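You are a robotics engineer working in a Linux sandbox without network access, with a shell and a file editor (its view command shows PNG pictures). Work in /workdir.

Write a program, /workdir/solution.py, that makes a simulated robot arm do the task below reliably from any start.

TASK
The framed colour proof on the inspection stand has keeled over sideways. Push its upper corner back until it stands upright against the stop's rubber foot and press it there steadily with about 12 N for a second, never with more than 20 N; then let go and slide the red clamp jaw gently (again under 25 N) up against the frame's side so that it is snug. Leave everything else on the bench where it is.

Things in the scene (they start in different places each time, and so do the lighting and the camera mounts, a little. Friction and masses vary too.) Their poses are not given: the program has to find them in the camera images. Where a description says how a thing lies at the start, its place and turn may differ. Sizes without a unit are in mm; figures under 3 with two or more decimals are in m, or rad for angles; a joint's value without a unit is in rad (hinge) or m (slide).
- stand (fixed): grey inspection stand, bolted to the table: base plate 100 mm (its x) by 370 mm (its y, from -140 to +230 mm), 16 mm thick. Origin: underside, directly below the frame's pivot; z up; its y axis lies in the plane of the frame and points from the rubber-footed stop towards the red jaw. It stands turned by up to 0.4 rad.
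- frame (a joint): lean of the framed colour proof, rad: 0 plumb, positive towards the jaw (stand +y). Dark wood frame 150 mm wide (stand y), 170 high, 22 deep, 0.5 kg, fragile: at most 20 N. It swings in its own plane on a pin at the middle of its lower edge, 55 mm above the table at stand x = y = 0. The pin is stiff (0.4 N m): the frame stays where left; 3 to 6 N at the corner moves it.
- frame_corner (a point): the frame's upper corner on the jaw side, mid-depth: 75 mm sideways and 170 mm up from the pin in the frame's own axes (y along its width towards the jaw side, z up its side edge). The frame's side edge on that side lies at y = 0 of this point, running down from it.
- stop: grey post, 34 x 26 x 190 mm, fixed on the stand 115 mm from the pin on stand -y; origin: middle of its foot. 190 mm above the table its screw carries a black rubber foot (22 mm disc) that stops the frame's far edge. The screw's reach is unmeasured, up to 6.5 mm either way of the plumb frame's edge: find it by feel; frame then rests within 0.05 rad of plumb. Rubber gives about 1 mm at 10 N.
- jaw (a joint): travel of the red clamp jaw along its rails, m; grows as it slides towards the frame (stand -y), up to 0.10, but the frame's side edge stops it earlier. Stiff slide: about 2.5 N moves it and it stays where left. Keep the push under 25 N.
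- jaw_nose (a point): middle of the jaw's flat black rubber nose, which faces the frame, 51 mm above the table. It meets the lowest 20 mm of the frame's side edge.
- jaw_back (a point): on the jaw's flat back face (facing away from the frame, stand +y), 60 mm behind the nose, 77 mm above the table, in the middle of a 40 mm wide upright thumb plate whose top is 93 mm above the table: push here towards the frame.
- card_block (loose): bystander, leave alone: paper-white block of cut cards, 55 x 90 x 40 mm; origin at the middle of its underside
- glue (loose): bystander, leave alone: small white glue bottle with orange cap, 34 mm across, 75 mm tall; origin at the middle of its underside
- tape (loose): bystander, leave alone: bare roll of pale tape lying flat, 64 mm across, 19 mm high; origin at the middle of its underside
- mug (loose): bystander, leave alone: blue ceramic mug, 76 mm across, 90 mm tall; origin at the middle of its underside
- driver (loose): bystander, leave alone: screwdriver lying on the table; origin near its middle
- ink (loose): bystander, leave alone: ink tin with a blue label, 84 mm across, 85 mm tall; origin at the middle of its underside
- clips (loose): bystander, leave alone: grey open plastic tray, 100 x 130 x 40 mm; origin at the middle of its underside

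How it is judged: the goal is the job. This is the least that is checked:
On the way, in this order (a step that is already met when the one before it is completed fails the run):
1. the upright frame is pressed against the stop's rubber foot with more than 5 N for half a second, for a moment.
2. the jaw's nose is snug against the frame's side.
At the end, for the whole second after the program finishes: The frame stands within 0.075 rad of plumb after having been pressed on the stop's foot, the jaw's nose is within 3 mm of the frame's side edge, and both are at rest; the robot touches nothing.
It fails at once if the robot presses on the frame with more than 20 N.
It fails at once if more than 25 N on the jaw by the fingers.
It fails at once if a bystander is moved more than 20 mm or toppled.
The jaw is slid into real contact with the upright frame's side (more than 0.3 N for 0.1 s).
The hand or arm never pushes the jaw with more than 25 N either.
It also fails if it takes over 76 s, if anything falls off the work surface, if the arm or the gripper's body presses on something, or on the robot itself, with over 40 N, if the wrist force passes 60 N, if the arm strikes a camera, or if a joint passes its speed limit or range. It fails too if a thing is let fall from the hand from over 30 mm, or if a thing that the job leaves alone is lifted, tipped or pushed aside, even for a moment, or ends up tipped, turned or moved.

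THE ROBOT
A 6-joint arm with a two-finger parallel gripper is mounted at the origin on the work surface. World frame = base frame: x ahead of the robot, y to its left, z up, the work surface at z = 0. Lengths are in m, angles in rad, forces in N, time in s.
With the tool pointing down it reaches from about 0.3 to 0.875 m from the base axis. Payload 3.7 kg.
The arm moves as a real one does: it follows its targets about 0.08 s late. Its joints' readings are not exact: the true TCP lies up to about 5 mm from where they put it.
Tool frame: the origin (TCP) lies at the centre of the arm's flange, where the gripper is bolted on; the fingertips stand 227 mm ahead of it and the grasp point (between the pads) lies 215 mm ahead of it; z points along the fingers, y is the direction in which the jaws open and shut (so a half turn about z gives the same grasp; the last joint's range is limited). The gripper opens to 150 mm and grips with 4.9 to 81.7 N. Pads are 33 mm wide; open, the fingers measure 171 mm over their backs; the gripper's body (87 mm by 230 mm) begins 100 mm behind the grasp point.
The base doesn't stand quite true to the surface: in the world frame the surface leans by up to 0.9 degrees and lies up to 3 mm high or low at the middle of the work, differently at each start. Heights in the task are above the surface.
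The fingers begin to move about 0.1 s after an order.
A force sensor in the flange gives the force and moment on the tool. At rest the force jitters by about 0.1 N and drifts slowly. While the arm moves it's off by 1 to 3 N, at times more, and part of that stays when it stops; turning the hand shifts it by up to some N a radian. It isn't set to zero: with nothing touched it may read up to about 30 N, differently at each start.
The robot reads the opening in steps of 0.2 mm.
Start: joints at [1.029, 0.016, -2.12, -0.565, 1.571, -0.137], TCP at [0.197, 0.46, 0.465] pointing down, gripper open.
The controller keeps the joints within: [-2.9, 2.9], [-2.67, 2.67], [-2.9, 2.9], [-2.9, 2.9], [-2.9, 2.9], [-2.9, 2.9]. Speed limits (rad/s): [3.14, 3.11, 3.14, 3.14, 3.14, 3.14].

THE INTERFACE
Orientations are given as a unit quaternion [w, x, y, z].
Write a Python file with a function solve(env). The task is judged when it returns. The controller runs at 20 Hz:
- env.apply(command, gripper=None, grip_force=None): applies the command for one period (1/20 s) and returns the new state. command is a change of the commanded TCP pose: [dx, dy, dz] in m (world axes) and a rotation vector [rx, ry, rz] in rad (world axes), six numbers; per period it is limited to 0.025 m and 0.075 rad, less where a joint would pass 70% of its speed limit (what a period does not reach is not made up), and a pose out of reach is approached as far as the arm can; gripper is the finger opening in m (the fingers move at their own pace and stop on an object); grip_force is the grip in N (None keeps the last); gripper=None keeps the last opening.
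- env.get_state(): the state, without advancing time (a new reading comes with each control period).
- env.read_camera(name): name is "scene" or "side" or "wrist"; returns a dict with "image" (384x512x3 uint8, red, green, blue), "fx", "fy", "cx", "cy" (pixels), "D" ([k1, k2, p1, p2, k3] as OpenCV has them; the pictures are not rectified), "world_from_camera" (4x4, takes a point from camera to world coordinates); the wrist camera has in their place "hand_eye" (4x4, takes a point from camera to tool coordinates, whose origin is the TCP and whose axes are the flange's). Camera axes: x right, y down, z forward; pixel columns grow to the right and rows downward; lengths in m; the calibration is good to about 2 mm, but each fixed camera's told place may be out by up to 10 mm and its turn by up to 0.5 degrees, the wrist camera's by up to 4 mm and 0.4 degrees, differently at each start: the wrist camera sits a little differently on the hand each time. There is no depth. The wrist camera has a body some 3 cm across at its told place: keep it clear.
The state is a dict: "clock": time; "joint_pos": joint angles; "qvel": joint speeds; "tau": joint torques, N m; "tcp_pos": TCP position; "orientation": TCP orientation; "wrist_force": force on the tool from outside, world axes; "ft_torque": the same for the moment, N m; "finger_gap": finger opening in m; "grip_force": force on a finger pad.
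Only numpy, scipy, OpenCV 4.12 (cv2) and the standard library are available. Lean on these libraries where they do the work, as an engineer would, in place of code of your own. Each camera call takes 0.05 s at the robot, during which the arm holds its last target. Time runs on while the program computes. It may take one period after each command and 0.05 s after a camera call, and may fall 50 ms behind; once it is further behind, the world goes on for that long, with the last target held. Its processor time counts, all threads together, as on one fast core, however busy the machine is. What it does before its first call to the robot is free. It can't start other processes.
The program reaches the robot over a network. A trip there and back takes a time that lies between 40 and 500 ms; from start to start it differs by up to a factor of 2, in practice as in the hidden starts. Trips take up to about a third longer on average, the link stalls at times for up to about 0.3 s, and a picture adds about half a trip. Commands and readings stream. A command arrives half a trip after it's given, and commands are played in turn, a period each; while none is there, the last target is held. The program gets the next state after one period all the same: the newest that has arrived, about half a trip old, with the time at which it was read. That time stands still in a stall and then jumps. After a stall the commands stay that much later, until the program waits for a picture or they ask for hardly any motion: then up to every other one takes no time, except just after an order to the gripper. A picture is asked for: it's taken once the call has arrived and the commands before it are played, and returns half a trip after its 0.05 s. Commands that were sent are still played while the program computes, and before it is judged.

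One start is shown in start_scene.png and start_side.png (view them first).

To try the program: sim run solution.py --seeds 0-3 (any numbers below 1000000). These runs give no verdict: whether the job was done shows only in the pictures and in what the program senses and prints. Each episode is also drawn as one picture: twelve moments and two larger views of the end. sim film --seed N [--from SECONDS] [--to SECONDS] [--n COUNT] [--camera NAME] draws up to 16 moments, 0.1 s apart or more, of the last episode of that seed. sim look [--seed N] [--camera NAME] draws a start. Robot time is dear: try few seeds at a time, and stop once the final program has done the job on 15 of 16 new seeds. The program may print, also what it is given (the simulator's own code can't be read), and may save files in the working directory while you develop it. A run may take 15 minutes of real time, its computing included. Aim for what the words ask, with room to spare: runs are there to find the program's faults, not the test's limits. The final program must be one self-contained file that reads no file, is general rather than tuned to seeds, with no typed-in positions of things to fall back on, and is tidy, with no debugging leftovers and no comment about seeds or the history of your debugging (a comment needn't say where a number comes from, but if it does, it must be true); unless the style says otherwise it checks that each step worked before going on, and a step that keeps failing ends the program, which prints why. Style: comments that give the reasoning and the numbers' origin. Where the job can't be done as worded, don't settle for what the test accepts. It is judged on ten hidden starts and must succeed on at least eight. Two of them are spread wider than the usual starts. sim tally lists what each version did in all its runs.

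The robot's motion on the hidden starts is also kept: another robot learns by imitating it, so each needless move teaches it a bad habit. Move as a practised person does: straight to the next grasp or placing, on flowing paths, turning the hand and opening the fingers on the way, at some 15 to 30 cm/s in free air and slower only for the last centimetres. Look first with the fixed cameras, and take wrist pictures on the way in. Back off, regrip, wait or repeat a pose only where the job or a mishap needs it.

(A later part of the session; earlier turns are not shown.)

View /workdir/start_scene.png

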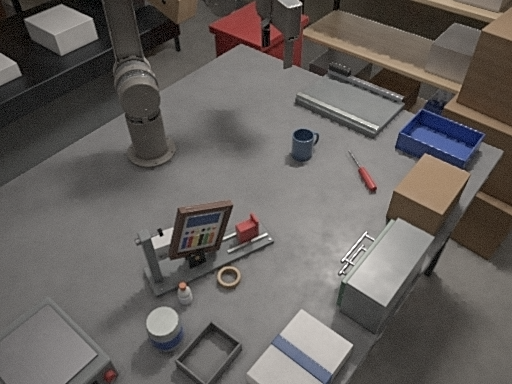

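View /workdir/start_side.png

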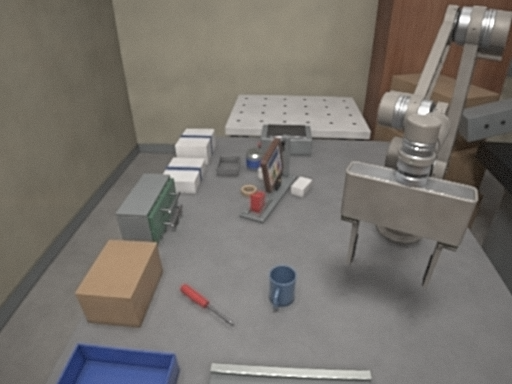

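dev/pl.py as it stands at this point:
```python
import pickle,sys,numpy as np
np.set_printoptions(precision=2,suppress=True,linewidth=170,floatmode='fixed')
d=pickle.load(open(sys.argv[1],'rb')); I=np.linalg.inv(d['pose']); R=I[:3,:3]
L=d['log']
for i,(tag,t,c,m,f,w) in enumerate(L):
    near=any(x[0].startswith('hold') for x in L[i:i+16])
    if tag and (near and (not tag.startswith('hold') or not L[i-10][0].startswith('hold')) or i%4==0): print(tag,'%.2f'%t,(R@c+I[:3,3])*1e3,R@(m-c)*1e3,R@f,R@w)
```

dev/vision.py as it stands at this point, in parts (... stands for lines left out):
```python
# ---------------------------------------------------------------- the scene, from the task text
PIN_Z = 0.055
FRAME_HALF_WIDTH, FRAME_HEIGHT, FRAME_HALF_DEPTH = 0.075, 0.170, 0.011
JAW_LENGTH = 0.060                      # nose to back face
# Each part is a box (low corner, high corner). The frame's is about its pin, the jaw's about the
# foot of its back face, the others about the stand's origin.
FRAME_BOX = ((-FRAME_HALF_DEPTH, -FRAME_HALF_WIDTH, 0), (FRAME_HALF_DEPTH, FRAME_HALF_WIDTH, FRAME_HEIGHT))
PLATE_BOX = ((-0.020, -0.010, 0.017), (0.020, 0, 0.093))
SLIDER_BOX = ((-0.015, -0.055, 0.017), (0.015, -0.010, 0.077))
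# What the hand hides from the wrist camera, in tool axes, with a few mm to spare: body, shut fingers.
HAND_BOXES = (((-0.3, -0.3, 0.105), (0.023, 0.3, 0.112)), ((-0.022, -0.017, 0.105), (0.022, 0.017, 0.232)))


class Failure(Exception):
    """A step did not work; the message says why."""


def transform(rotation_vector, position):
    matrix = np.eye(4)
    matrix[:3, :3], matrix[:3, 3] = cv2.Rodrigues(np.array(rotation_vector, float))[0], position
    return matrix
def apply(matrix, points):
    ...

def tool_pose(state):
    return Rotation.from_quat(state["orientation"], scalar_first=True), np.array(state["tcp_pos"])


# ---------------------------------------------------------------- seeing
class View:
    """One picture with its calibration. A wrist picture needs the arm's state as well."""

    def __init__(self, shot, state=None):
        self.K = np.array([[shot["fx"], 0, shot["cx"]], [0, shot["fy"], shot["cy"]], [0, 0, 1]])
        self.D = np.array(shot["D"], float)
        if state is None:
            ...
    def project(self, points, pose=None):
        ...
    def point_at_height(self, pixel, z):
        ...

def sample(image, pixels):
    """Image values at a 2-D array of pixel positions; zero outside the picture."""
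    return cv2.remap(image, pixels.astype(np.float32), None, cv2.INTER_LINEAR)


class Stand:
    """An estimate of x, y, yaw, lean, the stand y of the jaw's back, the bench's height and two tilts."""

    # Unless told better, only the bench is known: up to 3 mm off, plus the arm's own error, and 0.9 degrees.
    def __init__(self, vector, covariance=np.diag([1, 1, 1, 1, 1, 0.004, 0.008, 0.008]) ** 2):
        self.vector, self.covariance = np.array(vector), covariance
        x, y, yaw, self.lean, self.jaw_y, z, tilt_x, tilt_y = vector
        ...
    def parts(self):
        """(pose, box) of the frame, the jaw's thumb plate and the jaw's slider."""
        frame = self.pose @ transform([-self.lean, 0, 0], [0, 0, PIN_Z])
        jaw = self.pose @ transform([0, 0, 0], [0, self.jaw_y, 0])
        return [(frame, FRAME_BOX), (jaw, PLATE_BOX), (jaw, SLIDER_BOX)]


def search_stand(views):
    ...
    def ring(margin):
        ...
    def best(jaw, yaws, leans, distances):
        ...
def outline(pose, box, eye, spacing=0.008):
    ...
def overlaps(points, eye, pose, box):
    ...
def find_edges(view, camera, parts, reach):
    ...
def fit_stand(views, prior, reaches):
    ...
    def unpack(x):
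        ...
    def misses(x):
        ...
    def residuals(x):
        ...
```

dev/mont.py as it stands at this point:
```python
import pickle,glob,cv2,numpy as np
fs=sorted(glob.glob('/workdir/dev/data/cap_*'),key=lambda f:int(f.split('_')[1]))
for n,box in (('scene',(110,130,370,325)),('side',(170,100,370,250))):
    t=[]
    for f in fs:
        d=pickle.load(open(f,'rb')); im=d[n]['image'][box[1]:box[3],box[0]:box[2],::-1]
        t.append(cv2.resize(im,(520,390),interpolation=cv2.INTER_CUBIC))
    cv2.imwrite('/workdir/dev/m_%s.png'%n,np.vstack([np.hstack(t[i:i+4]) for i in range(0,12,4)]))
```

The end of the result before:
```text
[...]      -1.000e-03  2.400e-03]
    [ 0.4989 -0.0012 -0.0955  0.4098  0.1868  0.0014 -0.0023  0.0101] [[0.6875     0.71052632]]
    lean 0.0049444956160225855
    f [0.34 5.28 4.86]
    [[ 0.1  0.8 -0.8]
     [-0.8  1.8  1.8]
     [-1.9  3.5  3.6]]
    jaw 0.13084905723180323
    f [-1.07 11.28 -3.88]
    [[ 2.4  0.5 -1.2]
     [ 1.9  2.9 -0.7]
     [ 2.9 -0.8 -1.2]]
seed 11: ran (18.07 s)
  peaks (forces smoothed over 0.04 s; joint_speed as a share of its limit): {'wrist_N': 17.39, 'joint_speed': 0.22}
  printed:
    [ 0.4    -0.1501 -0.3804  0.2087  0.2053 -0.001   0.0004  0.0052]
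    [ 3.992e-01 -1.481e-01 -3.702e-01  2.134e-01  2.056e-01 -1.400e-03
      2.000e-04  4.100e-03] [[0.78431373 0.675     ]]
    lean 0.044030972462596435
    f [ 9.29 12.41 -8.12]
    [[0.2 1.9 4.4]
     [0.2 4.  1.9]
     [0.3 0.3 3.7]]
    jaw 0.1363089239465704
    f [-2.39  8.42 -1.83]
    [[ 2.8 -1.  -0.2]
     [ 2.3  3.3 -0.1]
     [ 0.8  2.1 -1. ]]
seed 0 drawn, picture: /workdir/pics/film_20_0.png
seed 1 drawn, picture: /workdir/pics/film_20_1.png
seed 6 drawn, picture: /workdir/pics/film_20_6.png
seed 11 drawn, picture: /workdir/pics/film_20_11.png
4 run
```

```bash
cd /workdir; cat > solution.py <<'E'
"""Stand a leaning frame up against its stop, press it there, and slide the clamp jaw snug.

1. The fixed cameras find the stand: colour gives a first guess, then box models of the frame and
   the jaw are fitted to the edges. One wrist picture on the way in ties that to the hand.
2. The shut fingertips carry the frame's corner along its arc, feel for the stop and hold 12 N.
3. They swing down behind the jaw, slide it until it meets the frame, and withdraw.

Units are m, rad, N and s.
"""
import itertools

import cv2
import numpy as np
from scipy.interpolate import BPoly
from scipy.linalg import block_diag
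from scipy.optimize import least_squares
from scipy.spatial.transform import Rotation

# ---- The things on the stand; sizes are the task's unless noted.
PIN_Z = 0.055
FRAME_HALF_WIDTH, FRAME_HEIGHT, FRAME_HALF_DEPTH = 0.075, 0.170, 0.011
JAW_SNUG_Y = FRAME_HALF_WIDTH + 0.060       # stand y of the jaw's back once its nose is on the frame
JAW_PUSH_Z = 0.077
# Boxes as (low corner, high corner): the frame's about its pin, the jaw's about the point of the
# bench under its back face. The jaw's sizes that the task leaves out were fitted to pictures.
FRAME_BOX = ((-FRAME_HALF_DEPTH, -FRAME_HALF_WIDTH, 0), (FRAME_HALF_DEPTH, FRAME_HALF_WIDTH, FRAME_HEIGHT))
PLATE_BOX = ((-0.020, -0.010, 0.017), (0.020, 0, 0.093))
SLIDER_BOX = ((-0.015, -0.055, 0.017), (0.015, -0.010, 0.077))

# ---- The hand, in tool axes.
TIP = np.array([-0.0165, 0, 0.227])         # the edge of the shut fingertips that does the pushing
SENSOR_LEVER = 0.249                        # moment / force as measured while pressing with that edge
# What hides the bench from the wrist camera, read off its pictures: the body, the shut fingers.
HAND_BOXES = (((-0.3, -0.3, 0.105), (0.023, 0.3, 0.112)), ((-0.022, -0.017, 0.105), (0.022, 0.017, 0.232)))
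# The hand leans back from the frame: the tips lead, the camera sees frame and jaw together, and the
# body stays some 7 cm from the frame while the jaw is pushed. Its long side lies across the stand.
HAND_IN_STAND = Rotation.from_euler("XZ", [np.pi - np.radians(20), -np.pi / 2])

# ---- Motion.
PERIOD = 0.05
FREE_SPEED, ACCELERATION = 0.28, 0.6
PUSH_SPEED = 0.05                           # while nothing firm can be met yet
PUSH_HEIGHT = FRAME_HEIGHT - 0.015          # up the frame's side; 15 mm below the corner allows for height error
LOOK_Z = 0.26                               # fingertips above the frame's highest corner (0.24)
RUN_UP = 0.012                              # a push starts this far ahead of the face it will meet
SIGHT_ERROR = 0.006                         # along a push; contacts were measured within about 4 mm of the estimate
STOP_RANGE = 0.0065 * PUSH_HEIGHT / 0.135   # the screw's unknown reach, 135 mm above the pin, as felt at the tips

# ---- Force control. Arm and rubber together measured 4 to 9 N/mm, and a command shows in the
# readings about 5 periods later. A gain of 0.016 mm/N a period gives 9 * 0.016 * 5 = 0.7, under
# half of the pi / 2 at which a delayed integrator oscillates.
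GAIN = 0.016e-3
PRESS_FORCE, PRESS_TOLERANCE, PRESS_TIME = 12.0, 1.2, 1.0
ATTEMPTS = 3


class Failure(Exception):
    """A step did not work; the message says why."""


def transform(rotation_vector=(0, 0, 0), position=(0, 0, 0)):
    matrix = np.eye(4)
    matrix[:3, :3], matrix[:3, 3] = cv2.Rodrigues(np.array(rotation_vector, float))[0], position
    return matrix


def apply(matrix, points):
    return np.asarray(points) @ matrix[:3, :3].T + matrix[:3, 3]


def tool_pose(state):
    return Rotation.from_quat(state["orientation"], scalar_first=True), np.array(state["tcp_pos"])


# ================================================================ seeing
class View:
    """One picture with its calibration. A wrist picture needs the arm's state as well."""

    def __init__(self, shot, state=None):
        self.K = np.array([[shot["fx"], 0, shot["cx"]], [0, shot["fy"], shot["cy"]], [0, 0, 1]])
        self.D = np.array(shot["D"], float)
        # sigma is the error of the camera's turn and of its place: about 0.6 of the told limits.
        if state is None:
            self.pose, self.hidden_by = np.array(shot["world_from_camera"]), []
            self.sigma = np.repeat([0.005, 0.006], 3)
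        else:
            rotation, position = tool_pose(state)
            tool = transform(rotation.as_rotvec(), position)
            self.pose, self.hidden_by = tool @ shot["hand_eye"], [(tool, box) for box in HAND_BOXES]
            self.sigma = np.repeat([0.004, 0.0025], 3)
        # Log colour ratios hardly change with shade. Their medians are those of the grey bench, so
        # taking them off removes the lamps' tint: wood then has a redness near 0.2, the jaw over 0.3.
        log = np.log(cv2.GaussianBlur(shot["image"].astype(np.float32), (0, 0), 0.7) + 4)
        redness, yellowness = log[..., 0] - log[..., 1], log[..., 1] - log[..., 2]
        self.redness = redness - np.median(redness[::4, ::4])
        self.yellowness = yellowness - np.median(yellowness[::4, ::4])
        self.grey = cv2.cvtColor(shot["image"], cv2.COLOR_RGB2GRAY).astype(np.float32)

    def project(self, points, pose):
        """World points, in an array of any shape, to pixels. The lenses' only distortion is k1."""
        local = (points - pose[:3, 3]) @ pose[:3, :3]
        x, y = local[..., 0] / local[..., 2], local[..., 1] / local[..., 2]
        scale = 1 + self.D[0] * (x * x + y * y)
        return np.stack([self.K[0, 0] * x * scale + self.K[0, 2], self.K[1, 1] * y * scale + self.K[1, 2]], -1)

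    def point_at_height(self, pixel, z):
        ray = self.pose[:3, :3] @ np.append(cv2.undistortPoints(np.reshape(pixel, (1, 1, 2)), self.K, self.D), 1)
        return self.pose[:3, 3] + ray * (z - self.pose[2, 3]) / ray[2]


def sample(image, pixels):
    """Image values at a 2-D array of pixel positions; zero outside the picture."""
    return cv2.remap(image, pixels.astype(np.float32), None, cv2.INTER_LINEAR)


class Stand:
    """An estimate of x, y, yaw, lean, the stand y of the jaw's back, the bench's height and two tilts."""

    # Before a fit only the bench is known: level to 0.9 degrees, and a few mm high or low.
    def __init__(self, vector, covariance=np.diag([1, 1, 1, 1, 1, 0.004, 0.008, 0.008]) ** 2):
        self.vector, self.covariance = np.array(vector), covariance
        x, y, yaw, self.lean, self.jaw_y, z, tilt_x, tilt_y = vector
        self.pose = transform([tilt_x, tilt_y, 0], [x, y, z]) @ transform([0, 0, yaw])

    def frame_pose(self, lean):
        return self.pose @ transform([-lean, 0, 0], [0, 0, PIN_Z])

    def parts(self):
        """(pose, box) of the frame, the jaw's thumb plate and the jaw's slider."""
        jaw = self.pose @ transform(position=[0, self.jaw_y, 0])
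        return [(self.frame_pose(self.lean), FRAME_BOX), (jaw, PLATE_BOX), (jaw, SLIDER_BOX)]


def guess_stands(views):
    """Rough stands, best first: every red blob is tried as the jaw, with a wooden rim beside it."""
    jaws, woods = [], []
    for view in views:
        red = (view.redness > 0.3) & (view.yellowness < 0.4 * view.redness)
        _, _, stats, centres = cv2.connectedComponentsWithStats(red.astype(np.uint8))
        for area, centre in zip(stats[1:, cv2.CC_STAT_AREA], centres[1:]):
            point = view.point_at_height(centre, 0.058)                     # about half way up the jaw
            if 40 < area < 2000 and 0.25 < np.hypot(*point[:2]) < 0.95:     # jaw-sized, about within reach
                jaws.append(point)
        # Tape and cardboard are as red as the wood but yellower. The blur absorbs calibration error.
        wood = np.clip(view.redness / 0.15, 0, 1) * (view.yellowness < 0.9 * view.redness)
        woods.append(cv2.GaussianBlur(wood.astype(np.float32), (0, 0), 2))

    def ring(margin):
        side, low, high = FRAME_HALF_WIDTH + margin, -margin, FRAME_HEIGHT + margin
        corners = np.array([[-side, low], [side, low], [side, high], [-side, high], [-side, low]])
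        return np.linspace(corners[:-1], corners[1:], 5, endpoint=False).reshape(-1, 2)

    # A frame is wood just inside its outline and not wood well outside of it.
    across, up = np.vstack([ring(-0.007), ring(0.035)]).T
    weights = np.repeat([1, -1], len(up) // 2)

    def best(jaw, yaws, leans, distances):
        yaw, lean, distance = (grid.reshape(-1, 1) for grid in np.meshgrid(yaws, leans, distances))
        y = across * np.cos(lean) + up * np.sin(lean) - distance
        z = PIN_Z - across * np.sin(lean) + up * np.cos(lean)
        points = np.stack([jaw[0] - y * np.sin(yaw), jaw[1] + y * np.cos(yaw), z], -1)
        scores = sum(sample(wood, view.project(points, view.pose)) for view, wood in zip(views, woods)) @ weights
        i = scores.argmax()
        return scores[i], yaw[i, 0], lean[i, 0], distance[i, 0]

    guesses = []
    for jaw in jaws:
        _, yaw, _, _ = best(jaw, np.arange(-np.pi, np.pi, 0.08), [0.15, 0.35], [0.135, 0.165, 0.195])
        score, yaw, lean, distance = best(jaw, yaw + np.linspace(-0.12, 0.12, 7),
                                          np.arange(0, 0.6, 0.05), np.arange(0.11, 0.22, 0.012))
        x, y = jaw[0] + distance * np.sin(yaw), jaw[1] - distance * np.cos(yaw)
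        guesses.append((score, Stand([x, y, yaw, lean, distance + 0.024, 0, 0, 0])))    # blob to back face: 24 mm
    return [stand for _, stand in sorted(guesses, key=lambda guess: -guess[0])]


def outline(pose, box, eye):
    """Points about 8 mm apart on a box's outline as seen from the eye, and their edges' directions."""
    low, high = box = np.array(box, float)
    eye = apply(np.linalg.inv(pose), eye)
    faces_eye = np.array([eye < low, eye > high])
    points, tangents = [], []
    for axis, i, j in itertools.product(range(3), (0, 1), (0, 1)):
        a, b = (axis + 1) % 3, (axis + 2) % 3
        if faces_eye[i, a] != faces_eye[j, b]:
            count = max(1, round((high[axis] - low[axis]) / 0.008) - 1)
            edge = np.empty((count, 3))
            edge[:, axis] = np.linspace(low[axis], high[axis], count + 2)[1:-1]
            edge[:, a], edge[:, b] = box[i, a], box[j, b]
            points.append(edge)
            tangents.append(np.tile(np.eye(3)[axis], (count, 1)))
    return np.vstack(points), np.vstack(tangents)


def overlaps(points, eye, pose, box):
    """Which points appear in front of a box or behind it (slab test along the lines of sight)."""
    inverse = np.linalg.inv(pose)
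    eye = apply(inverse, eye)
    crossings = (np.array(box)[:, None] - eye) / (apply(inverse, points) - eye + 1e-12)
    return crossings.min(0).max(1) < crossings.max(0).min(1)


def find_edges(view, camera, parts, reach):
    """Search across the predicted outlines, `reach` pixels either way, for the edges in the picture.

    Returns for each part the matched outline points, their outward normals, the edge pixels, and
    how many points were tried."""
    eye, steps = camera[:3, 3], np.arange(-reach - 2, reach + 2.1, 0.5)
    matches = []
    for k, (pose, box) in enumerate(parts):
        local, tangents = outline(pose, box, eye)
        points = apply(pose, local)
        pixels = view.project(points, camera)
        tried = np.all((pixels > reach) & (pixels < np.array(view.grey.shape[::-1]) - reach), axis=1)
        for other in parts[:k] + parts[k + 1:] + view.hidden_by:
            tried &= ~overlaps(points, eye, *other)
        along = view.project(apply(pose, local + 0.001 * tangents), camera) - pixels
        normals = along[:, ::-1] * [1, -1] / np.linalg.norm(along, axis=1, keepdims=True)
        outward = pixels - view.project(apply(pose, np.mean(box, 0)), camera)
        normals *= np.sign((normals * outward).sum(1, keepdims=True))
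        # Redness falls across an outline, but colour is smeared, so its fall is taken over 4 pixels;
        # the sharper step in brightness, over 2 pixels, says exactly where the edge is.
        lines = pixels[:, None] + steps[:, None] * normals[:, None]
        redness, grey = sample(view.redness, lines), sample(view.grey, lines)
        fall = np.maximum(redness[:, :-8] - redness[:, 8:], 0)
        score = fall * (np.abs(grey[:, 2:-6] - grey[:, 6:-2]) + 5)
        peak = score.argmax(1)
        good = tried & (fall[np.arange(len(peak)), peak] > 0.04) & (peak > 0) & (peak < score.shape[1] - 1)
        found = pixels + steps[peak + 4, None] * normals
        matches.append((local[good], normals[good], found[good], tried.sum()))
    return matches


def fit_stand(views, prior, reaches):
    """Fit the boxes' outlines to the pictures, letting each camera shift within its error.

    Returns the stand and how well it fits: the share of the frame's or of the jaw's outline,
    whichever is less, that lies on an edge in the view that shows it best."""
    mean = np.concatenate([prior.vector, np.zeros(6 * len(views))])
    covariance = block_diag(prior.covariance, *(np.diag(view.sigma ** 2) for view in views))
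    whiten = np.linalg.inv(np.linalg.cholesky(covariance))

    def unpack(x):
        errors = x[8:].reshape(-1, 2, 3)
        return Stand(x[:8]).parts(), [view.pose @ transform(*error) for view, error in zip(views, errors)]

    def misses(x):
        parts, cameras = unpack(x)
        return [((view.project(apply(pose, local), camera) - found) * normals).sum(1)
                for view, camera, per_part in zip(views, cameras, matches)
                for (pose, _), (local, normals, found, _) in zip(parts, per_part)]

    def residuals(x):
        # Neighbouring edge points share their errors, so each counts as good to 2 pixels only;
        # the arctangent keeps wrong matches from pulling.
        limit = 0.5 * reach
        return np.concatenate([limit * np.arctan(np.concatenate(misses(x)) / limit) / 2, whiten @ (x - mean)])

    x = mean
    for reach in reaches:
        parts, cameras = unpack(x)
        matches = [find_edges(view, camera, parts, reach) for view, camera in zip(views, cameras)]
        result = least_squares(residuals, x, x_scale=0.05, max_nfev=3)
        x = result.x

    frame_and_jaw = np.array([[1, 0], [0, 1], [0, 1]])
    hits = np.reshape([(np.abs(miss) < 2).sum() for miss in misses(x)], (-1, 3)) @ frame_and_jaw
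    tried = np.array([[match[3] for match in per_part] for per_part in matches]) @ frame_and_jaw
    quality = (hits / np.maximum(tried, 20)).max(0).min()       # a handful of points proves nothing
    return Stand(x[:8], np.linalg.inv(result.jac.T @ result.jac)[:8, :8]), quality


# ================================================================ moving
class Arm:
    """Keeps the commanded fingertip pose and the newest reading."""

    def __init__(self, env):
        self.env, self.state, self.fresh = env, env.get_state(), True
        self.rotation, self.tip = tool_pose(self.state)[0], self.measured_tip()
        self.zero = None

    def measured_tip(self):
        rotation, position = tool_pose(self.state)
        return position + rotation.apply(TIP)

    def wrench(self):
        return np.array([self.state["wrist_force"], self.state["ft_torque"]])

    def force(self):
        """Force on the fingertips in world axes, counted from `zero`.

        Across the fingers it is taken from the moment, which the arm's motion disturbs far less."""
        force, moment = self.rotation.apply(self.wrench() - self.zero, inverse=True)
        return self.rotation.apply([(moment[1] + TIP[0] * force[2]) / SENSOR_LEVER, -moment[0] / SENSOR_LEVER, force[2]])

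    def step(self, tip, rotation):
        """One period towards a fingertip pose. The fingers shut on the way in and stay shut."""
        shift = (tip - rotation.apply(TIP)) - (self.tip - self.rotation.apply(TIP))
        state = self.env.apply(np.concatenate([shift, (rotation * self.rotation.inv()).as_rotvec()]), gripper=0.0)
        self.fresh = state["clock"] > self.state["clock"]       # the clock stands still in a stall
        self.state, self.tip, self.rotation = state, tip, rotation

    def glide(self, controls, rotation=None, end_speed=0.0):
        """Follow a Bezier curve from here through free air, turning on the way."""
        curve = BPoly(np.vstack([self.tip, controls])[:, None], [0, 1])
        u = np.linspace(0, 1, 400)
        arc = np.append(0, np.cumsum(np.linalg.norm(np.diff(curve(u), axis=0), axis=1)))
        speed = np.sqrt(np.minimum(2 * ACCELERATION * arc, end_speed ** 2 + 2 * ACCELERATION * (arc[-1] - arc)))
        speed = np.minimum(speed, FREE_SPEED)
        times = np.append(0, np.cumsum(2 * np.diff(arc) / (speed[1:] + speed[:-1] + 1e-9)))
        start = self.rotation
        turn = np.zeros(3) if rotation is None else (rotation * start.inv()).as_rotvec()
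        # The eased turn peaks at 1.5 times its mean rate; this keeps that at 1 rad/s (the limit is 1.5).
        count = int(max(times[-1], 1.5 * np.linalg.norm(turn)) / PERIOD) + 1
        for share in np.arange(1, count + 1) / count:
            eased = share * share * (3 - 2 * share)
            self.step(curve(np.interp(share * times[-1], times, u)), Rotation.from_rotvec(eased * turn) * start)


class Push:
    """Pushes a guided part along its track.

    track(s) is the pose of the spot to push, y out of the pushed face, when the part is s short of
    where it should end; it may in fact end up to `spread` either side of that."""

    def __init__(self, arm, name, track, start, spread):
        self.arm, self.name, self.track, self.s, self.spread = arm, name, track, start, spread
        self.slide = np.zeros(3)

    def force(self):
        return self.arm.force() @ self.track(self.s)[:3, :3]

    def lead(self):
        """How far the command is ahead of the measured fingertips."""
        return (self.arm.measured_tip() - self.arm.tip) @ self.track(self.s)[:3, 1]

    def advance(self, distance):
        # The pads grip (friction about 1), so dragging them can add as much force as the push
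        # itself. While in touch the tips give way along the face, by 4 mm at most.
        force = self.force()
        if self.arm.fresh and force[1] > 1:
            self.slide = np.clip(self.slide + GAIN * force * [1, 0, 1], -0.004, 0.004)
        self.s -= distance
        self.arm.step(apply(self.track(self.s), self.slide), self.arm.rotation)
        if self.s < -self.spread - SIGHT_ERROR:
            raise Failure(f"the {self.name} met nothing firm where it should have")

    def until_firm(self, firm_force, feel_speed, most_lead):
        """Push briskly up to where the part could first stop, then feel on until it does.

        While feeling, the command stays within `most_lead` of the measured tips. However late the
        readings come, the force can then only rise to that lead times the stiffness."""
        deadline = self.arm.state["clock"] + 15
        while not (self.s < self.spread and self.force()[1] > firm_force):
            if np.linalg.norm(self.force()) > PRESS_FORCE:
                if self.s < self.spread + SIGHT_ERROR:
                    return
                raise Failure(f"the {self.name} is blocked {self.s * 1000:.0f} mm early")
            if self.arm.state["clock"] > deadline:
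                raise Failure(f"the {self.name} is not getting to its place")
            if self.s > self.spread:
                self.advance(min(PUSH_SPEED, feel_speed + 4 * (self.s - self.spread)) * PERIOD)
            else:
                creep = 0.25 * feel_speed * PERIOD * self.arm.fresh     # a soft arm needs more lead to load up
                self.advance(np.clip(most_lead - self.lead(), creep, feel_speed * PERIOD))

    def hold(self, target, tolerance, duration):
        """Press with the target force until it has stayed within the tolerance for the duration."""
        began = since = self.arm.state["clock"]
        while self.arm.state["clock"] - since < duration:
            if self.arm.state["clock"] - began > duration + 6:
                raise Failure(f"the force on the {self.name} does not settle")
            # Steering the total keeps the part safe; the part square to the face must be there too.
            force = self.force()
            total = np.linalg.norm(force)
            if force[1] < target - tolerance or total > target + tolerance:
                since = self.arm.state["clock"]
            self.advance(GAIN * (target - total) * self.arm.fresh)
        print(f"{self.name}: held with {self.force()[1]:.1f} N, "
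              f"{(self.s + self.lead()) * 1000:+.1f} mm from its nominal place")


# ================================================================ the job
def locate(arm):
    """Find the stand with the fixed cameras, go to it, and refine it with a wrist picture."""
    views = [View(arm.env.read_camera(name)) for name in ("scene", "side")]
    for guess in guess_stands(views)[:4]:
        stand, quality = fit_stand(views, guess, [7, 5, 3])
        if quality > 0.6:
            break
    else:
        raise Failure("the fixed cameras do not show the frame with its jaw")

    # Look from 6 cm to the robot's side of the frame, so that the fingers do not hide it.
    corner = apply(transform([-stand.lean, 0, 0]), [0, FRAME_HALF_WIDTH, FRAME_HEIGHT])
    arm.glide([apply(stand.pose, [-0.06, corner[1] + 0.045, LOOK_Z])],
              Rotation.from_matrix(stand.pose[:3, :3]) * HAND_IN_STAND)
    # The arm trails its targets; two periods more let it come to rest before the picture.
    for _ in range(2):
        arm.step(arm.tip, arm.rotation)
    shot = arm.env.read_camera("wrist")
    arm.state = arm.env.get_state()
    arm.zero = arm.wrench()         # at rest, touching nothing, and the hand turns no further
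    stand, quality = fit_stand([View(shot, arm.state)], stand, [14, 10, 6, 3])
    if quality < 0.4:
        raise Failure("the wrist picture does not match the frame and the jaw")
    return stand


def right_frame(arm, stand):
    """Carry the corner along its arc to the stop and press it there."""
    def track(s):
        return stand.frame_pose(s / PUSH_HEIGHT) @ transform(position=[0, FRAME_HALF_WIDTH, PUSH_HEIGHT])

    push = Push(arm, "frame", track, stand.lean * PUSH_HEIGHT + RUN_UP, STOP_RANGE + SIGHT_ERROR)
    start = track(push.s)[:3, 3]
    arm.glide([start + 0.03 * stand.pose[:3, 1], start], end_speed=PUSH_SPEED)
    # The pin alone takes up to 6 N. Less the 0.5 mm that the rubber gives, a lead of 1.8 mm is
    # about 12 N on the stiffest contact.
    push.until_firm(firm_force=6.5, feel_speed=0.006, most_lead=0.0018)
    push.hold(PRESS_FORCE, PRESS_TOLERANCE, PRESS_TIME)


def close_jaw(arm, stand):
    """Leave the frame square to its side, swing down behind the jaw, and slide the jaw home."""
    def track(s):
        return stand.pose @ transform(position=[0, JAW_SNUG_Y + s, JAW_PUSH_Z])

    push = Push(arm, "jaw", track, stand.jaw_y - JAW_SNUG_Y + RUN_UP, SIGHT_ERROR)
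    start, back = track(push.s)[:3, 3], stand.pose[:3, 1]
    # With these handles the tips pass the top of the thumb plate about 15 mm behind it.
    arm.glide([arm.tip + 0.06 * back, start + 0.045 * back, start], end_speed=PUSH_SPEED)
    # The slide takes about 2.5 N; 8 N that stays means the nose is on the frame.
    push.until_firm(firm_force=5.0, feel_speed=0.007, most_lead=0.002)
    push.hold(8.0, 2.5, 0.3)


def withdraw(arm, stand, height):
    """Back away from the pushed face and rise to a height above the bench."""
    _, y, z = apply(np.linalg.inv(stand.pose), arm.tip)
    arm.glide(apply(stand.pose, [[0, y + 0.03, z], [0, y + 0.04, height]]))


def solve(env):
    arm, stand = Arm(env), None
    for step in (right_frame, close_jaw):
        for attempt in range(1, ATTEMPTS + 1):
            try:
                stand = stand or locate(arm)
                step(arm, stand)
                break
            except Failure as failure:
                print(f"{step.__name__}, attempt {attempt} of {ATTEMPTS}: {failure}")
                if stand:
                    withdraw(arm, stand, LOOK_Z)
                stand = None        # things may have moved, or were not where they seemed: look again
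        else:
            print("Giving up.")
            return
    withdraw(arm, stand, 0.13)      # clear of the thumb plate
    print("The frame is upright and the jaw is snug.")
E
cat > dev/tv2.py <<'E'
import pickle,glob,time,sys
sys.path.insert(0,'.')
from solution import *
np.set_printoptions(precision=3,suppress=True,linewidth=170)
print(HAND_IN_STAND.as_matrix().T)
for f in sorted(glob.glob('dev/data/cap_*')):
    d=pickle.load(open(f,'rb')); V=[View(d['scene']),View(d['side'])]
    R=[fit_stand(V,g,[7,5,3]) for g in guess_stands(V)]
    print(R[0][0].vector[:5],' '.join('%.2f(%.0f)'%(q,1e3*np.linalg.norm(s.vector[:2]-R[0][0].vector[:2])) for s,q in R))
for f in sorted(glob.glob('dev/data/run1_*')):
    d=pickle.load(open(f,'rb')); V=[View(d['scene']),View(d['side'])]
    st=fit_stand(V,guess_stands(V)[0],[7,5,3])[0]; W=View(d['wrist'],d['st']); s0,q0=fit_stand([W],st,[14,10,6,3]); o=[]
    for dx,dy in ((.012,0),(-.012,0),(0,.015),(0,-.015),(.012,.012),(-.012,-.012),(.03,0),(0,.04)):
        s,q=fit_stand([W],Stand(st.vector+np.r_[dx,dy,np.zeros(6)],st.covariance),[14,10,6,3]); o.append('%.2f(%.1f)'%(q,1e3*np.linalg.norm(s.vector[:2]-s0.vector[:2])))
    print('%.2f'%q0,*o)
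E
OMP_NUM_THREADS=1 OPENBLAS_NUM_THREADS=1 python3 dev/tv2.py
```

```text
[[ 0.     0.94  -0.342]
 [ 1.    -0.     0.   ]
 [ 0.    -0.342 -0.94 ]]
[ 0.554 -0.011 -0.382  0.373  0.19 ] 0.92(0) 0.92(0) 0.35(1074) 0.40(159) 0.42(1096) 0.48(1087) 0.27(461) 0.20(1179) 0.06(627)
[0.498 0.02  0.226 0.333 0.179] 0.82(0) 0.76(13) 0.45(1150) 0.22(607) 0.41(990) 0.28(596) 0.01(685)
[ 0.4   -0.15  -0.38   0.209  0.205] 0.93(0) 0.88(0) 0.48(1027) 0.43(653) 0.60(1098) 0.25(816) 0.00(557)
[ 0.56  -0.018  0.355  0.243  0.179] 0.91(0) 0.90(2) 0.39(1043) 0.30(586) 0.30(1181) 0.24(235) 0.10(617)
[ 0.594 -0.079  0.089  0.388  0.181] 1.00(0) 0.97(1) 0.00(662) 0.59(1287) 0.32(257) 0.17(382) 0.01(579)
[ 0.565 -0.061  0.068  0.182  0.19 ] 0.86(0) 0.86(1) 0.32(1045) 0.24(621) 0.25(594) 0.70(1164) 0.21(691)
[ 0.628 -0.073 -0.335  0.337  0.184] 0.90(0) 0.89(1) 0.45(1155) 0.59(1152) 0.61(977) 0.27(604) 0.34(1357) 0.25(214)
[ 0.499  0.004 -0.102  0.399  0.186] 0.86(0) 0.90(1) 0.45(1129) 0.34(967) 0.25(197) 0.03(510) 0.16(714)
[ 0.651 -0.069 -0.168  0.18   0.195] 0.99(0) 1.00(0) 0.41(1141) 0.32(172) 0.50(1328) 0.11(723) 0.41(682)
[0.527 0.044 0.248 0.391 0.194] 0.91(0) 0.90(0) 0.30(91) 0.77(759) 0.34(90) 0.26(1127) 0.20(744)
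[ 0.504  0.081 -0.21   0.241  0.21 ] 0.94(0) 0.94(1) 0.33(887) 0.31(148) 0.26(138) 0.04(733)
[ 0.509 -0.164 -0.278  0.299  0.188] 0.91(0) 0.93(0) 0.38(1114) 0.24(748) 0.28(739) 0.62(1258) 0.14(513)
0.80 0.82(2.2) 0.86(2.3) 0.77(3.4) 0.82(3.3) 0.77(3.8) 0.83(3.2) 0.07(24.7) 0.83(9.3)
0.79 0.76(2.5) 0.76(3.2) 0.82(3.4) 0.79(3.6) 0.76(3.9) 0.74(3.9) 0.03(28.5) 0.22(51.1)
0.75 0.73(2.5) 0.73(4.6) 0.70(1.9) 0.75(2.4) 0.68(3.1) 0.72(5.0) 0.21(33.5) 0.02(40.1)
0.76 0.79(2.5) 0.76(2.8) 0.79(3.6) 0.79(3.4) 0.77(4.1) 0.76(4.3) 0.03(33.9) 0.49(17.7)
```

```bash
cd /workdir; sed -i 's/for guess in guess_stands(views)\[:4\]:/for guess in guess_stands(views)[:2]:       # the true jaw gives one guess per camera/; s/if quality > 0.6:/if quality > 0.65:                      # true fits measured over 0.8/; s/if quality < 0.4:/if quality < 0.5:                           # true fits measured about 0.75, fits 3 cm off 0.2 or less/' solution.py
cat > dev/tail.py <<'E'

import pickle as _p, sys as _s
_L=[]; _D={}; _step=Arm.step; _fit=fit_stand; _solve=solve
def _st(self,tip,rot):
    _step(self,tip,rot); f=_s._getframe(1); tag=f.f_back.f_code.co_name+'/'+f.f_code.co_name
    _L.append((tag,self.state['clock'],tip,self.measured_tip(),self.force() if self.zero is not None else np.zeros(3),self.state['joint_pos']))
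Arm.step=_st
def fit_stand(v,p,r):
    s,q=_fit(v,p,r); _D['stand']=s; _D['pose']=s.pose; print('fit',len(v),s.vector[:6].round(4).tolist(),round(q,2)); return s,q
def solve(env):
    _solve(env); st=_D.pop('stand'); _D['log']=_L
    _p.dump(_D,open('/workdir/dev/data/log_%d.pkl'%round(st.vector[0]*1e4),'wb'))
    ph=[(a[0],a[1]) for a,b in zip(_L,[('',)]+_L) if a[0]!=b[0]]; print(' '.join('%s@%.1f'%(t.split('/')[0],c) for t,c in ph))
    v=st.vector.copy(); v[3]=0; v[4]=.135; v[5:]=0
    s,q=_fit([View(env.read_camera('scene'))],Stand(v),[7,5,3]); print('end lean %.3f jaw %.4f q %.2f'%(s.lean,s.jaw_y,q))
E
cat > dev/pl.py <<'E'
import pickle,sys,numpy as np
np.set_printoptions(precision=1,suppress=True,linewidth=170,floatmode='fixed')
d=pickle.load(open(sys.argv[1],'rb')); I=np.linalg.inv(d['pose']); R=I[:3,:3]
for tag,t,c,m,f,w in d['log'][::int(sys.argv[2])]:
    if not tag.startswith('locate'): print(tag[:6],'%.2f'%t,(R@c+I[:3,3])*1e3,R@(m-c)*1e3,R@f,'%.1f'%np.linalg.norm(f))
E
cat solution.py dev/tail.py > dev/logged.py; sim run dev/logged.py --seeds 0,1,6,11; ls dev/data/log*;  python3 dev/pl.py dev/data/log_39*.pkl 2
```

```text
seed 0: ran (16.07 s)
  peaks (forces smoothed over 0.04 s; joint_speed as a share of its limit): {'wrist_N': 13.16, 'joint_speed': 0.18}
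  printed:
    fit 2 [0.5537, -0.0111, -0.3822, 0.3734, 0.1904, -0.0007] 0.92
    fit 1 [0.5562, -0.0152, -0.3808, 0.3702, 0.1904, 0.0014] 0.74
    frame: held with 11.4 N, +5.8 mm from its nominal place
    jaw: held with 8.1 N, +1.0 mm from its nominal place
    The frame is upright and the jaw is snug.
    locate@0.4 solve@2.6 right_frame@2.9 until_firm@3.8 hold@6.9 close_jaw@9.8 until_firm@10.9 hold@13.5 withdraw@13.9
    end lean 0.036 jaw 0.1329 q 0.75
seed 1: ran (16.82 s)
  peaks (forces smoothed over 0.04 s; joint_speed as a share of its limit): {'wrist_N': 11.51, 'joint_speed': 0.32}
  printed:
    fit 2 [0.56, -0.0176, 0.3545, 0.2427, 0.1791, -0.0015] 0.91
    fit 1 [0.5531, -0.0143, 0.3647, 0.2445, 0.1799, -0.0003] 0.72
    frame: held with 11.7 N, -5.0 mm from its nominal place
    jaw: held with 9.0 N, -3.3 mm from its nominal place
    The frame is upright and the jaw is snug.
    locate@0.3 solve@2.3 right_frame@2.6 until_firm@3.4 hold@7.8 close_jaw@10.0 until_firm@11.2 hold@14.1 withdraw@14.7
    end lean 0.033 jaw 0.1344 q 0.68
seed 6: ran (16.79 s)
  peaks (forces smoothed over 0.04 s; joint_speed as a share of its limit): {'wrist_N': 12.35, 'joint_speed': 0.23}
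  printed:
    fit 2 [0.4992, 0.004, -0.1021, 0.3994, 0.1865, -0.0002] 0.86
    fit 1 [0.4986, -0.0009, -0.0944, 0.4104, 0.187, 0.0012] 0.79
    frame: held with 11.6 N, -1.0 mm from its nominal place
    jaw: held with 9.5 N, -2.4 mm from its nominal place
    The frame is upright and the jaw is snug.
    locate@0.3 solve@2.1 right_frame@2.5 until_firm@3.4 hold@7.6 close_jaw@10.0 until_firm@11.2 hold@14.2 withdraw@14.4
    end lean 0.011 jaw 0.1330 q 0.90
seed 11: ran (14.65 s)
  peaks (forces smoothed over 0.04 s; joint_speed as a share of its limit): {'wrist_N': 11.72, 'joint_speed': 0.26}
  printed:
    fit 2 [0.4, -0.1501, -0.3804, 0.2087, 0.2053, -0.001] 0.92
    fit 1 [0.3985, -0.1462, -0.3706, 0.2114, 0.2055, -0.0016] 0.8
    frame: held with 11.6 N, +7.9 mm from its nominal place
    jaw: held with 7.8 N, +1.5 mm from its nominal place
    The frame is upright and the jaw is snug.
    locate@0.3 solve@2.5 right_frame@2.8 until_firm@3.5 hold@6.0 close_jaw@8.3 until_firm@9.5 hold@12.1 withdraw@12.4
    end lean 0.008 jaw 0.1288 q 0.95
seed 0 drawn, picture: /workdir/pics/film_24_0.png
seed 1 drawn, picture: /workdir/pics/film_24_1.png
seed 6 drawn, picture: /workdir/pics/film_24_6.png
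seed 11 drawn, picture: /workdir/pics/film_24_11.png
4 run
dev/data/log_3985.pkl
dev/data/log_4986.pkl
dev/data/log_5531.pkl
dev/data/log_5562.pkl
solve/ 2.50 [-55.1 151.2 260.6] [-2.7  1.7  0.4] [0.0 0.0 0.0] 0.0
right_ 2.75 [-54.7 151.2 260.0] [-0.7  0.4  1.1] [-0.0 -0.3 -0.4] 0.5
right_ 2.85 [-51.5 150.8 255.4] [-3.4  0.9  5.7] [-0.2 -0.2 -0.2] 0.3
right_ 2.95 [-45.0 150.0 246.2] [-6.9  2.5 13.2] [-0.1  0.4  1.2] 1.3
right_ 3.05 [-35.3 148.1 232.3] [-11.3   3.7  19.3] [-0.2  0.1  0.6] 0.6
right_ 3.14 [-22.4 144.2 214.1] [-17.1   6.3  26.7] [-0.3  0.2  0.5] 0.6
right_ 3.25 [-10.5 137.5 197.1] [-16.8  10.3  27.1] [-0.1 -0.0 -0.0] 0.1
right_ 3.34 [ -2.9 128.4 186.3] [-13.2  14.1  20.5] [ 0.2  0.0 -0.4] 0.5
right_ 3.43 [ -0.2 119.2 182.4] [-7.5 15.8  9.4] [ 0.1  0.2 -0.2] 0.3
until_ 3.55 [ -0.0 114.0 184.1] [-1.8  9.6 -1.9] [ 0.2 -0.1 -0.3] 0.4
until_ 3.64 [  0.0 109.8 187.7] [-0.9  6.9 -6.6] [ 0.0 -0.5 -0.7] 0.9
until_ 3.72 [ -0.0 105.4 191.2] [-0.0  8.1 -6.9] [ 0.2 -0.3 -0.4] 0.5
until_ 3.72 [  0.0 101.0 194.5] [ -0.0  12.5 -10.2] [ 0.2 -0.3 -0.4] 0.5
until_ 3.95 [  0.0  96.4 197.7] [ 0.3 12.1 -6.9] [ 1.5  1.7 -1.8] 2.9
until_ 4.05 [  0.0  93.0 199.9] [ 0.3 15.1 -8.9] [2.0 4.5 0.6] 5.0
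until_ 4.15 [  0.1  90.7 201.3] [ 0.2 14.0 -7.9] [1.0 4.1 0.1] 4.3
until_ 4.24 [  0.1  89.3 202.2] [ 0.3 11.0 -5.6] [-0.5  3.1 -1.1] 3.4
until_ 4.35 [  0.1  88.4 202.7] [ 0.3  7.0 -2.9] [-1.3  3.2 -0.3] 3.5
until_ 4.44 [  0.0  88.0 203.0] [ 0.4  4.6 -1.5] [-1.7  3.6  0.8] 4.1
until_ 4.55 [ -0.0  87.8 203.1] [ 0.4  2.8 -0.5] [-2.0  4.1  1.9] 4.9
until_ 4.65 [ -0.1  87.7 203.3] [ 0.5  1.8 -0.0] [-2.1  4.3  2.5] 5.4
until_ 4.75 [ -0.1  87.3 203.6] [0.5 1.4 0.1] [-1.6  4.5  2.7] 5.5
until_ 4.84 [ -0.2  86.8 204.0] [ 0.5  1.6 -0.1] [-0.3  3.9  2.0] 4.4
until_ 4.94 [ -0.2  86.3 204.4] [ 0.4  1.6 -0.1] [0.7 3.5 1.2] 3.7
until_ 5.04 [ -0.1  85.8 204.7] [ 0.3  1.4 -0.0] [1.5 3.2 0.9] 3.7
until_ 5.14 [ -0.1  85.2 205.1] [ 0.2  1.5 -0.1] [2.1 2.9 0.3] 3.6
until_ 5.24 [ -0.0  84.6 205.4] [ 0.1  1.5 -0.1] [2.3 2.8 0.0] 3.6
until_ 5.34 [  0.1  84.1 205.7] [ 0.1  1.5 -0.1] [ 2.4  2.7 -0.0] 3.6
until_ 5.45 [  0.1  83.5 206.0] [-0.0  1.5 -0.1] [2.3 2.7 0.1] 3.6
until_ 5.54 [  0.2  83.0 206.3] [-0.1  1.6 -0.2] [2.0 2.8 0.1] 3.4
until_ 5.65 [  0.3  82.4 206.6] [-0.1  1.5 -0.2] [1.6 2.8 0.1] 3.3
until_ 5.75 [  0.3  81.9 206.9] [-0.1  1.5 -0.2] [1.2 2.9 0.4] 3.2
until_ 5.85 [  0.3  81.4 207.2] [-0.2  1.7 -0.2] [ 1.6  5.1 -1.2] 5.4
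until_ 5.95 [  0.4  81.2 207.2] [-0.3  1.8 -0.2] [ 2.9  6.6 -3.1] 7.9
hold/a 6.04 [  0.5  81.1 207.2] [-0.4  1.8 -0.1] [ 3.7  7.9 -4.4] 9.8
hold/a 6.14 [  0.6  81.1 207.1] [-0.6  1.8 -0.0] [ 3.7  8.7 -3.9] 10.3
hold/a 6.25 [  0.8  81.0 207.0] [-0.7  1.9  0.1] [ 3.5  9.2 -3.5] 10.5
hold/a 6.33 [  0.9  81.0 207.0] [-0.8  1.9  0.1] [ 3.4  9.4 -3.3] 10.5
hold/a 6.45 [  1.0  80.9 206.9] [-0.9  2.0  0.2] [ 3.2 10.0 -2.6] 10.8
hold/a 6.54 [  1.1  80.9 206.8] [-1.0  2.0  0.2] [ 3.2 10.0 -2.6] 10.9
hold/a 6.65 [  1.2  80.8 206.8] [-1.1  2.0  0.3] [ 2.7 10.2 -2.5] 10.8
hold/a 6.75 [  1.3  80.8 206.7] [-1.1  2.1  0.3] [ 2.1 10.3 -2.2] 10.7
hold/a 6.85 [  1.3  80.7 206.7] [-1.2  2.1  0.4] [ 1.6 10.3 -2.4] 10.7
hold/a 6.95 [  1.4  80.7 206.7] [-1.2  2.1  0.4] [ 1.0 10.3 -2.2] 10.6
hold/a 7.04 [  1.4  80.7 206.6] [-1.2  2.2  0.4] [-0.1 10.7 -0.9] 10.7
hold/a 7.15 [  1.4  80.6 206.7] [-1.1  2.2  0.4] [-0.7 10.7 -0.4] 10.7
hold/a 7.25 [  1.4  80.6 206.7] [-1.1  2.2  0.3] [-0.8 11.0 -0.1] 11.0
hold/a 7.35 [  1.3  80.5 206.7] [-1.1  2.3  0.3] [-0.8 11.0 -0.3] 11.0
hold/a 7.45 [  1.3  80.5 206.7] [-1.1  2.3  0.3] [-0.8 11.1 -0.0] 11.1
hold/a 7.55 [  1.3  80.5 206.7] [-1.0  2.3  0.3] [-0.8 11.3  0.2] 11.3
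hold/a 7.64 [  1.3  80.5 206.8] [-1.0  2.3  0.2] [-0.7 11.4  0.2] 11.4
hold/a 7.75 [  1.2  80.4 206.8] [-1.0  2.4  0.2] [-0.8 11.5  0.4] 11.6
hold/a 7.85 [  1.2  80.4 206.8] [-1.0  2.4  0.2] [-0.8 11.4  0.1] 11.4
hold/a 7.94 [  1.2  80.4 206.9] [-0.9  2.4  0.1] [-0.7 11.5  0.2] 11.5
hold/a 8.04 [  1.2  80.4 206.9] [-0.9  2.4  0.1] [-0.8 11.6  0.6] 11.7
hold/a 8.15 [  1.1  80.4 206.9] [-0.9  2.4  0.1] [-0.9 11.6  0.4] 11.7
hold/a 8.24 [  1.1  80.4 207.0] [-0.9  2.4  0.0] [-0.8 11.6  0.4] 11.6
close_ 8.35 [  1.1  83.1 206.9] [-0.9 -0.3  0.1] [-0.9 11.5  0.4] 11.5
close_ 8.45 [  1.1  91.3 205.7] [-0.9 -8.4  1.3] [ 0.8  5.8 -1.7] 6.1
close_ 8.55 [  1.1 104.5 201.7] [ -0.9 -18.5   5.1] [-0.1 -0.7 -0.8] 1.0
close_ 8.64 [  1.0 122.0 193.5] [ -0.0 -25.7  11.6] [-0.0 -0.4  0.0] 0.4
close_ 8.75 [  0.9 143.0 180.3] [  0.0 -29.3  18.0] [-0.0 -0.4 -0.1] 0.4
close_ 8.85 [  0.7 164.3 164.0] [  0.2 -30.9  23.5] [-0.1  0.3  1.1] 1.2
close_ 8.95 [  0.6 184.2 146.0] [  0.1 -29.3  26.1] [-0.0  0.1  0.2] 0.2
close_ 9.05 [  0.4 202.7 126.5] [ -0.2 -27.1  27.9] [-0.1  0.3  0.5] 0.6
close_ 9.15 [  0.3 217.5 107.5] [ -0.3 -22.7  28.0] [-0.1  0.0 -0.0] 0.1
close_ 9.24 [  0.1 226.1  91.1] [ -0.4 -15.9  26.3] [ 0.0  0.1 -0.3] 0.3
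close_ 9.35 [  0.0 224.7  78.9] [-0.8 -1.8 18.6] [-0.1  0.0 -0.7] 0.7
close_ 9.44 [  0.0 217.5  77.0] [-0.3  9.6  7.3] [0.1 0.8 0.4] 0.9
until_ 9.55 [  0.0 212.5  77.0] [-1.8  9.0 -1.3] [-0.2 -0.5 -1.5] 1.6
until_ 9.65 [  0.0 207.5  77.0] [-1.3  7.6 -1.2] [-0.1  0.0  0.2] 0.2
until_ 9.75 [  0.0 202.5  77.0] [0.1 7.9 0.6] [-0.0  0.2  0.7] 0.8
until_ 9.85 [ -0.0 197.5  77.0] [0.3 8.3 1.0] [ 0.3  2.7 -0.5] 2.7
until_ 9.95 [  0.0 192.5  77.0] [0.3 8.2 0.9] [0.2 2.6 0.2] 2.6
until_ 10.04 [  0.0 187.5  77.0] [0.3 8.4 0.8] [-0.2  2.8  1.6] 3.2
until_ 10.15 [  0.0 182.5  77.1] [0.3 7.9 0.7] [-0.5  2.9  2.6] 3.9
until_ 10.25 [ -0.0 177.5  77.1] [0.3 7.8 0.6] [-0.3  2.8  2.5] 3.7
until_ 10.34 [ -0.0 172.5  77.2] [0.3 8.1 0.6] [-0.0  2.5  1.8] 3.0
until_ 10.44 [ -0.0 167.5  77.3] [0.2 8.1 0.5] [0.3 2.5 1.8] 3.1
until_ 10.55 [ -0.0 162.5  77.3] [0.2 7.6 0.5] [0.5 2.2 0.9] 2.4
until_ 10.64 [  0.0 157.5  77.3] [0.2 8.0 0.5] [0.5 2.5 1.3] 2.8
until_ 10.75 [  0.0 152.5  77.4] [0.1 7.6 0.4] [0.7 2.4 1.0] 2.7
until_ 10.84 [  0.0 147.9  77.4] [0.1 7.6 0.4] [0.7 2.3 0.6] 2.5
until_ 10.95 [  0.1 144.8  77.4] [0.0 5.4 0.4] [0.8 2.5 1.0] 2.8
until_ 11.05 [  0.1 142.8  77.5] [-0.0  3.5  0.4] [0.9 2.5 1.0] 2.8
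until_ 11.14 [  0.1 141.5  77.5] [-0.0  2.6  0.4] [0.6 2.1 0.3] 2.2
until_ 11.25 [  0.1 140.7  77.5] [-0.0  1.8  0.4] [0.4 2.3 0.3] 2.3
until_ 11.35 [  0.2 140.1  77.5] [-0.1  1.4  0.4] [0.3 2.4 0.6] 2.5
until_ 11.44 [  0.2 139.4  77.5] [-0.1  1.6  0.4] [ 0.2  2.2 -0.1] 2.2
until_ 11.55 [  0.2 138.7  77.5] [-0.1  1.6  0.4] [ 0.1  2.2 -0.1] 2.3
until_ 11.64 [  0.2 138.0  77.5] [-0.1  1.6  0.4] [ 0.1  2.3 -0.0] 2.3
until_ 11.75 [  0.2 137.3  77.5] [-0.1  1.5  0.4] [-0.1  2.3 -0.1] 2.3
until_ 11.85 [  0.2 136.6  77.5] [-0.0  1.5  0.4] [-0.2  2.4  0.1] 2.4
until_ 11.94 [  0.2 135.9  77.5] [-0.0  1.6  0.4] [-0.3  2.5  0.1] 2.5
until_ 12.05 [  0.1 135.2  77.5] [-0.0  1.5  0.4] [-0.3  2.5  0.2] 2.5
hold/a 12.14 [  0.1 134.8  77.5] [0.0 1.7 0.4] [-0.8  6.0  0.0] 6.1
hold/a 12.25 [  0.1 134.8  77.5] [0.0 1.7 0.4] [-0.5  7.8 -0.5] 7.9
hold/a 12.35 [  0.1 134.8  77.5] [0.0 1.7 0.4] [-0.3  8.0 -0.6] 8.0
withdr 12.45 [  0.1 135.5  77.5] [0.0 0.9 0.5] [-0.3  7.9 -0.7] 8.0
withdr 12.55 [  0.1 141.3  78.2] [ 0.1 -4.9 -0.2] [-0.3  7.7 -0.7] 7.8
withdr 12.65 [  0.0 152.0  82.9] [ -0.2 -14.6  -4.7] [-0.0 -0.8 -0.7] 1.0
withdr 12.74 [  0.0 163.4  96.1] [ -0.8 -18.9 -16.5] [-0.1 -0.7 -1.2] 1.4
withdr 12.85 [  0.0 170.4 112.2] [ -1.1 -13.5 -23.9] [-0.1 -0.5 -1.6] 1.6
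withdr 12.94 [  0.0 173.4 123.5] [ -0.2  -7.2 -20.4] [-0.0 -0.1 -0.7] 0.7
withdr 13.05 [  0.0 174.7 129.3] [ 1.4 -2.1 -9.0] [-0.0  0.1  0.4] 0.4
```

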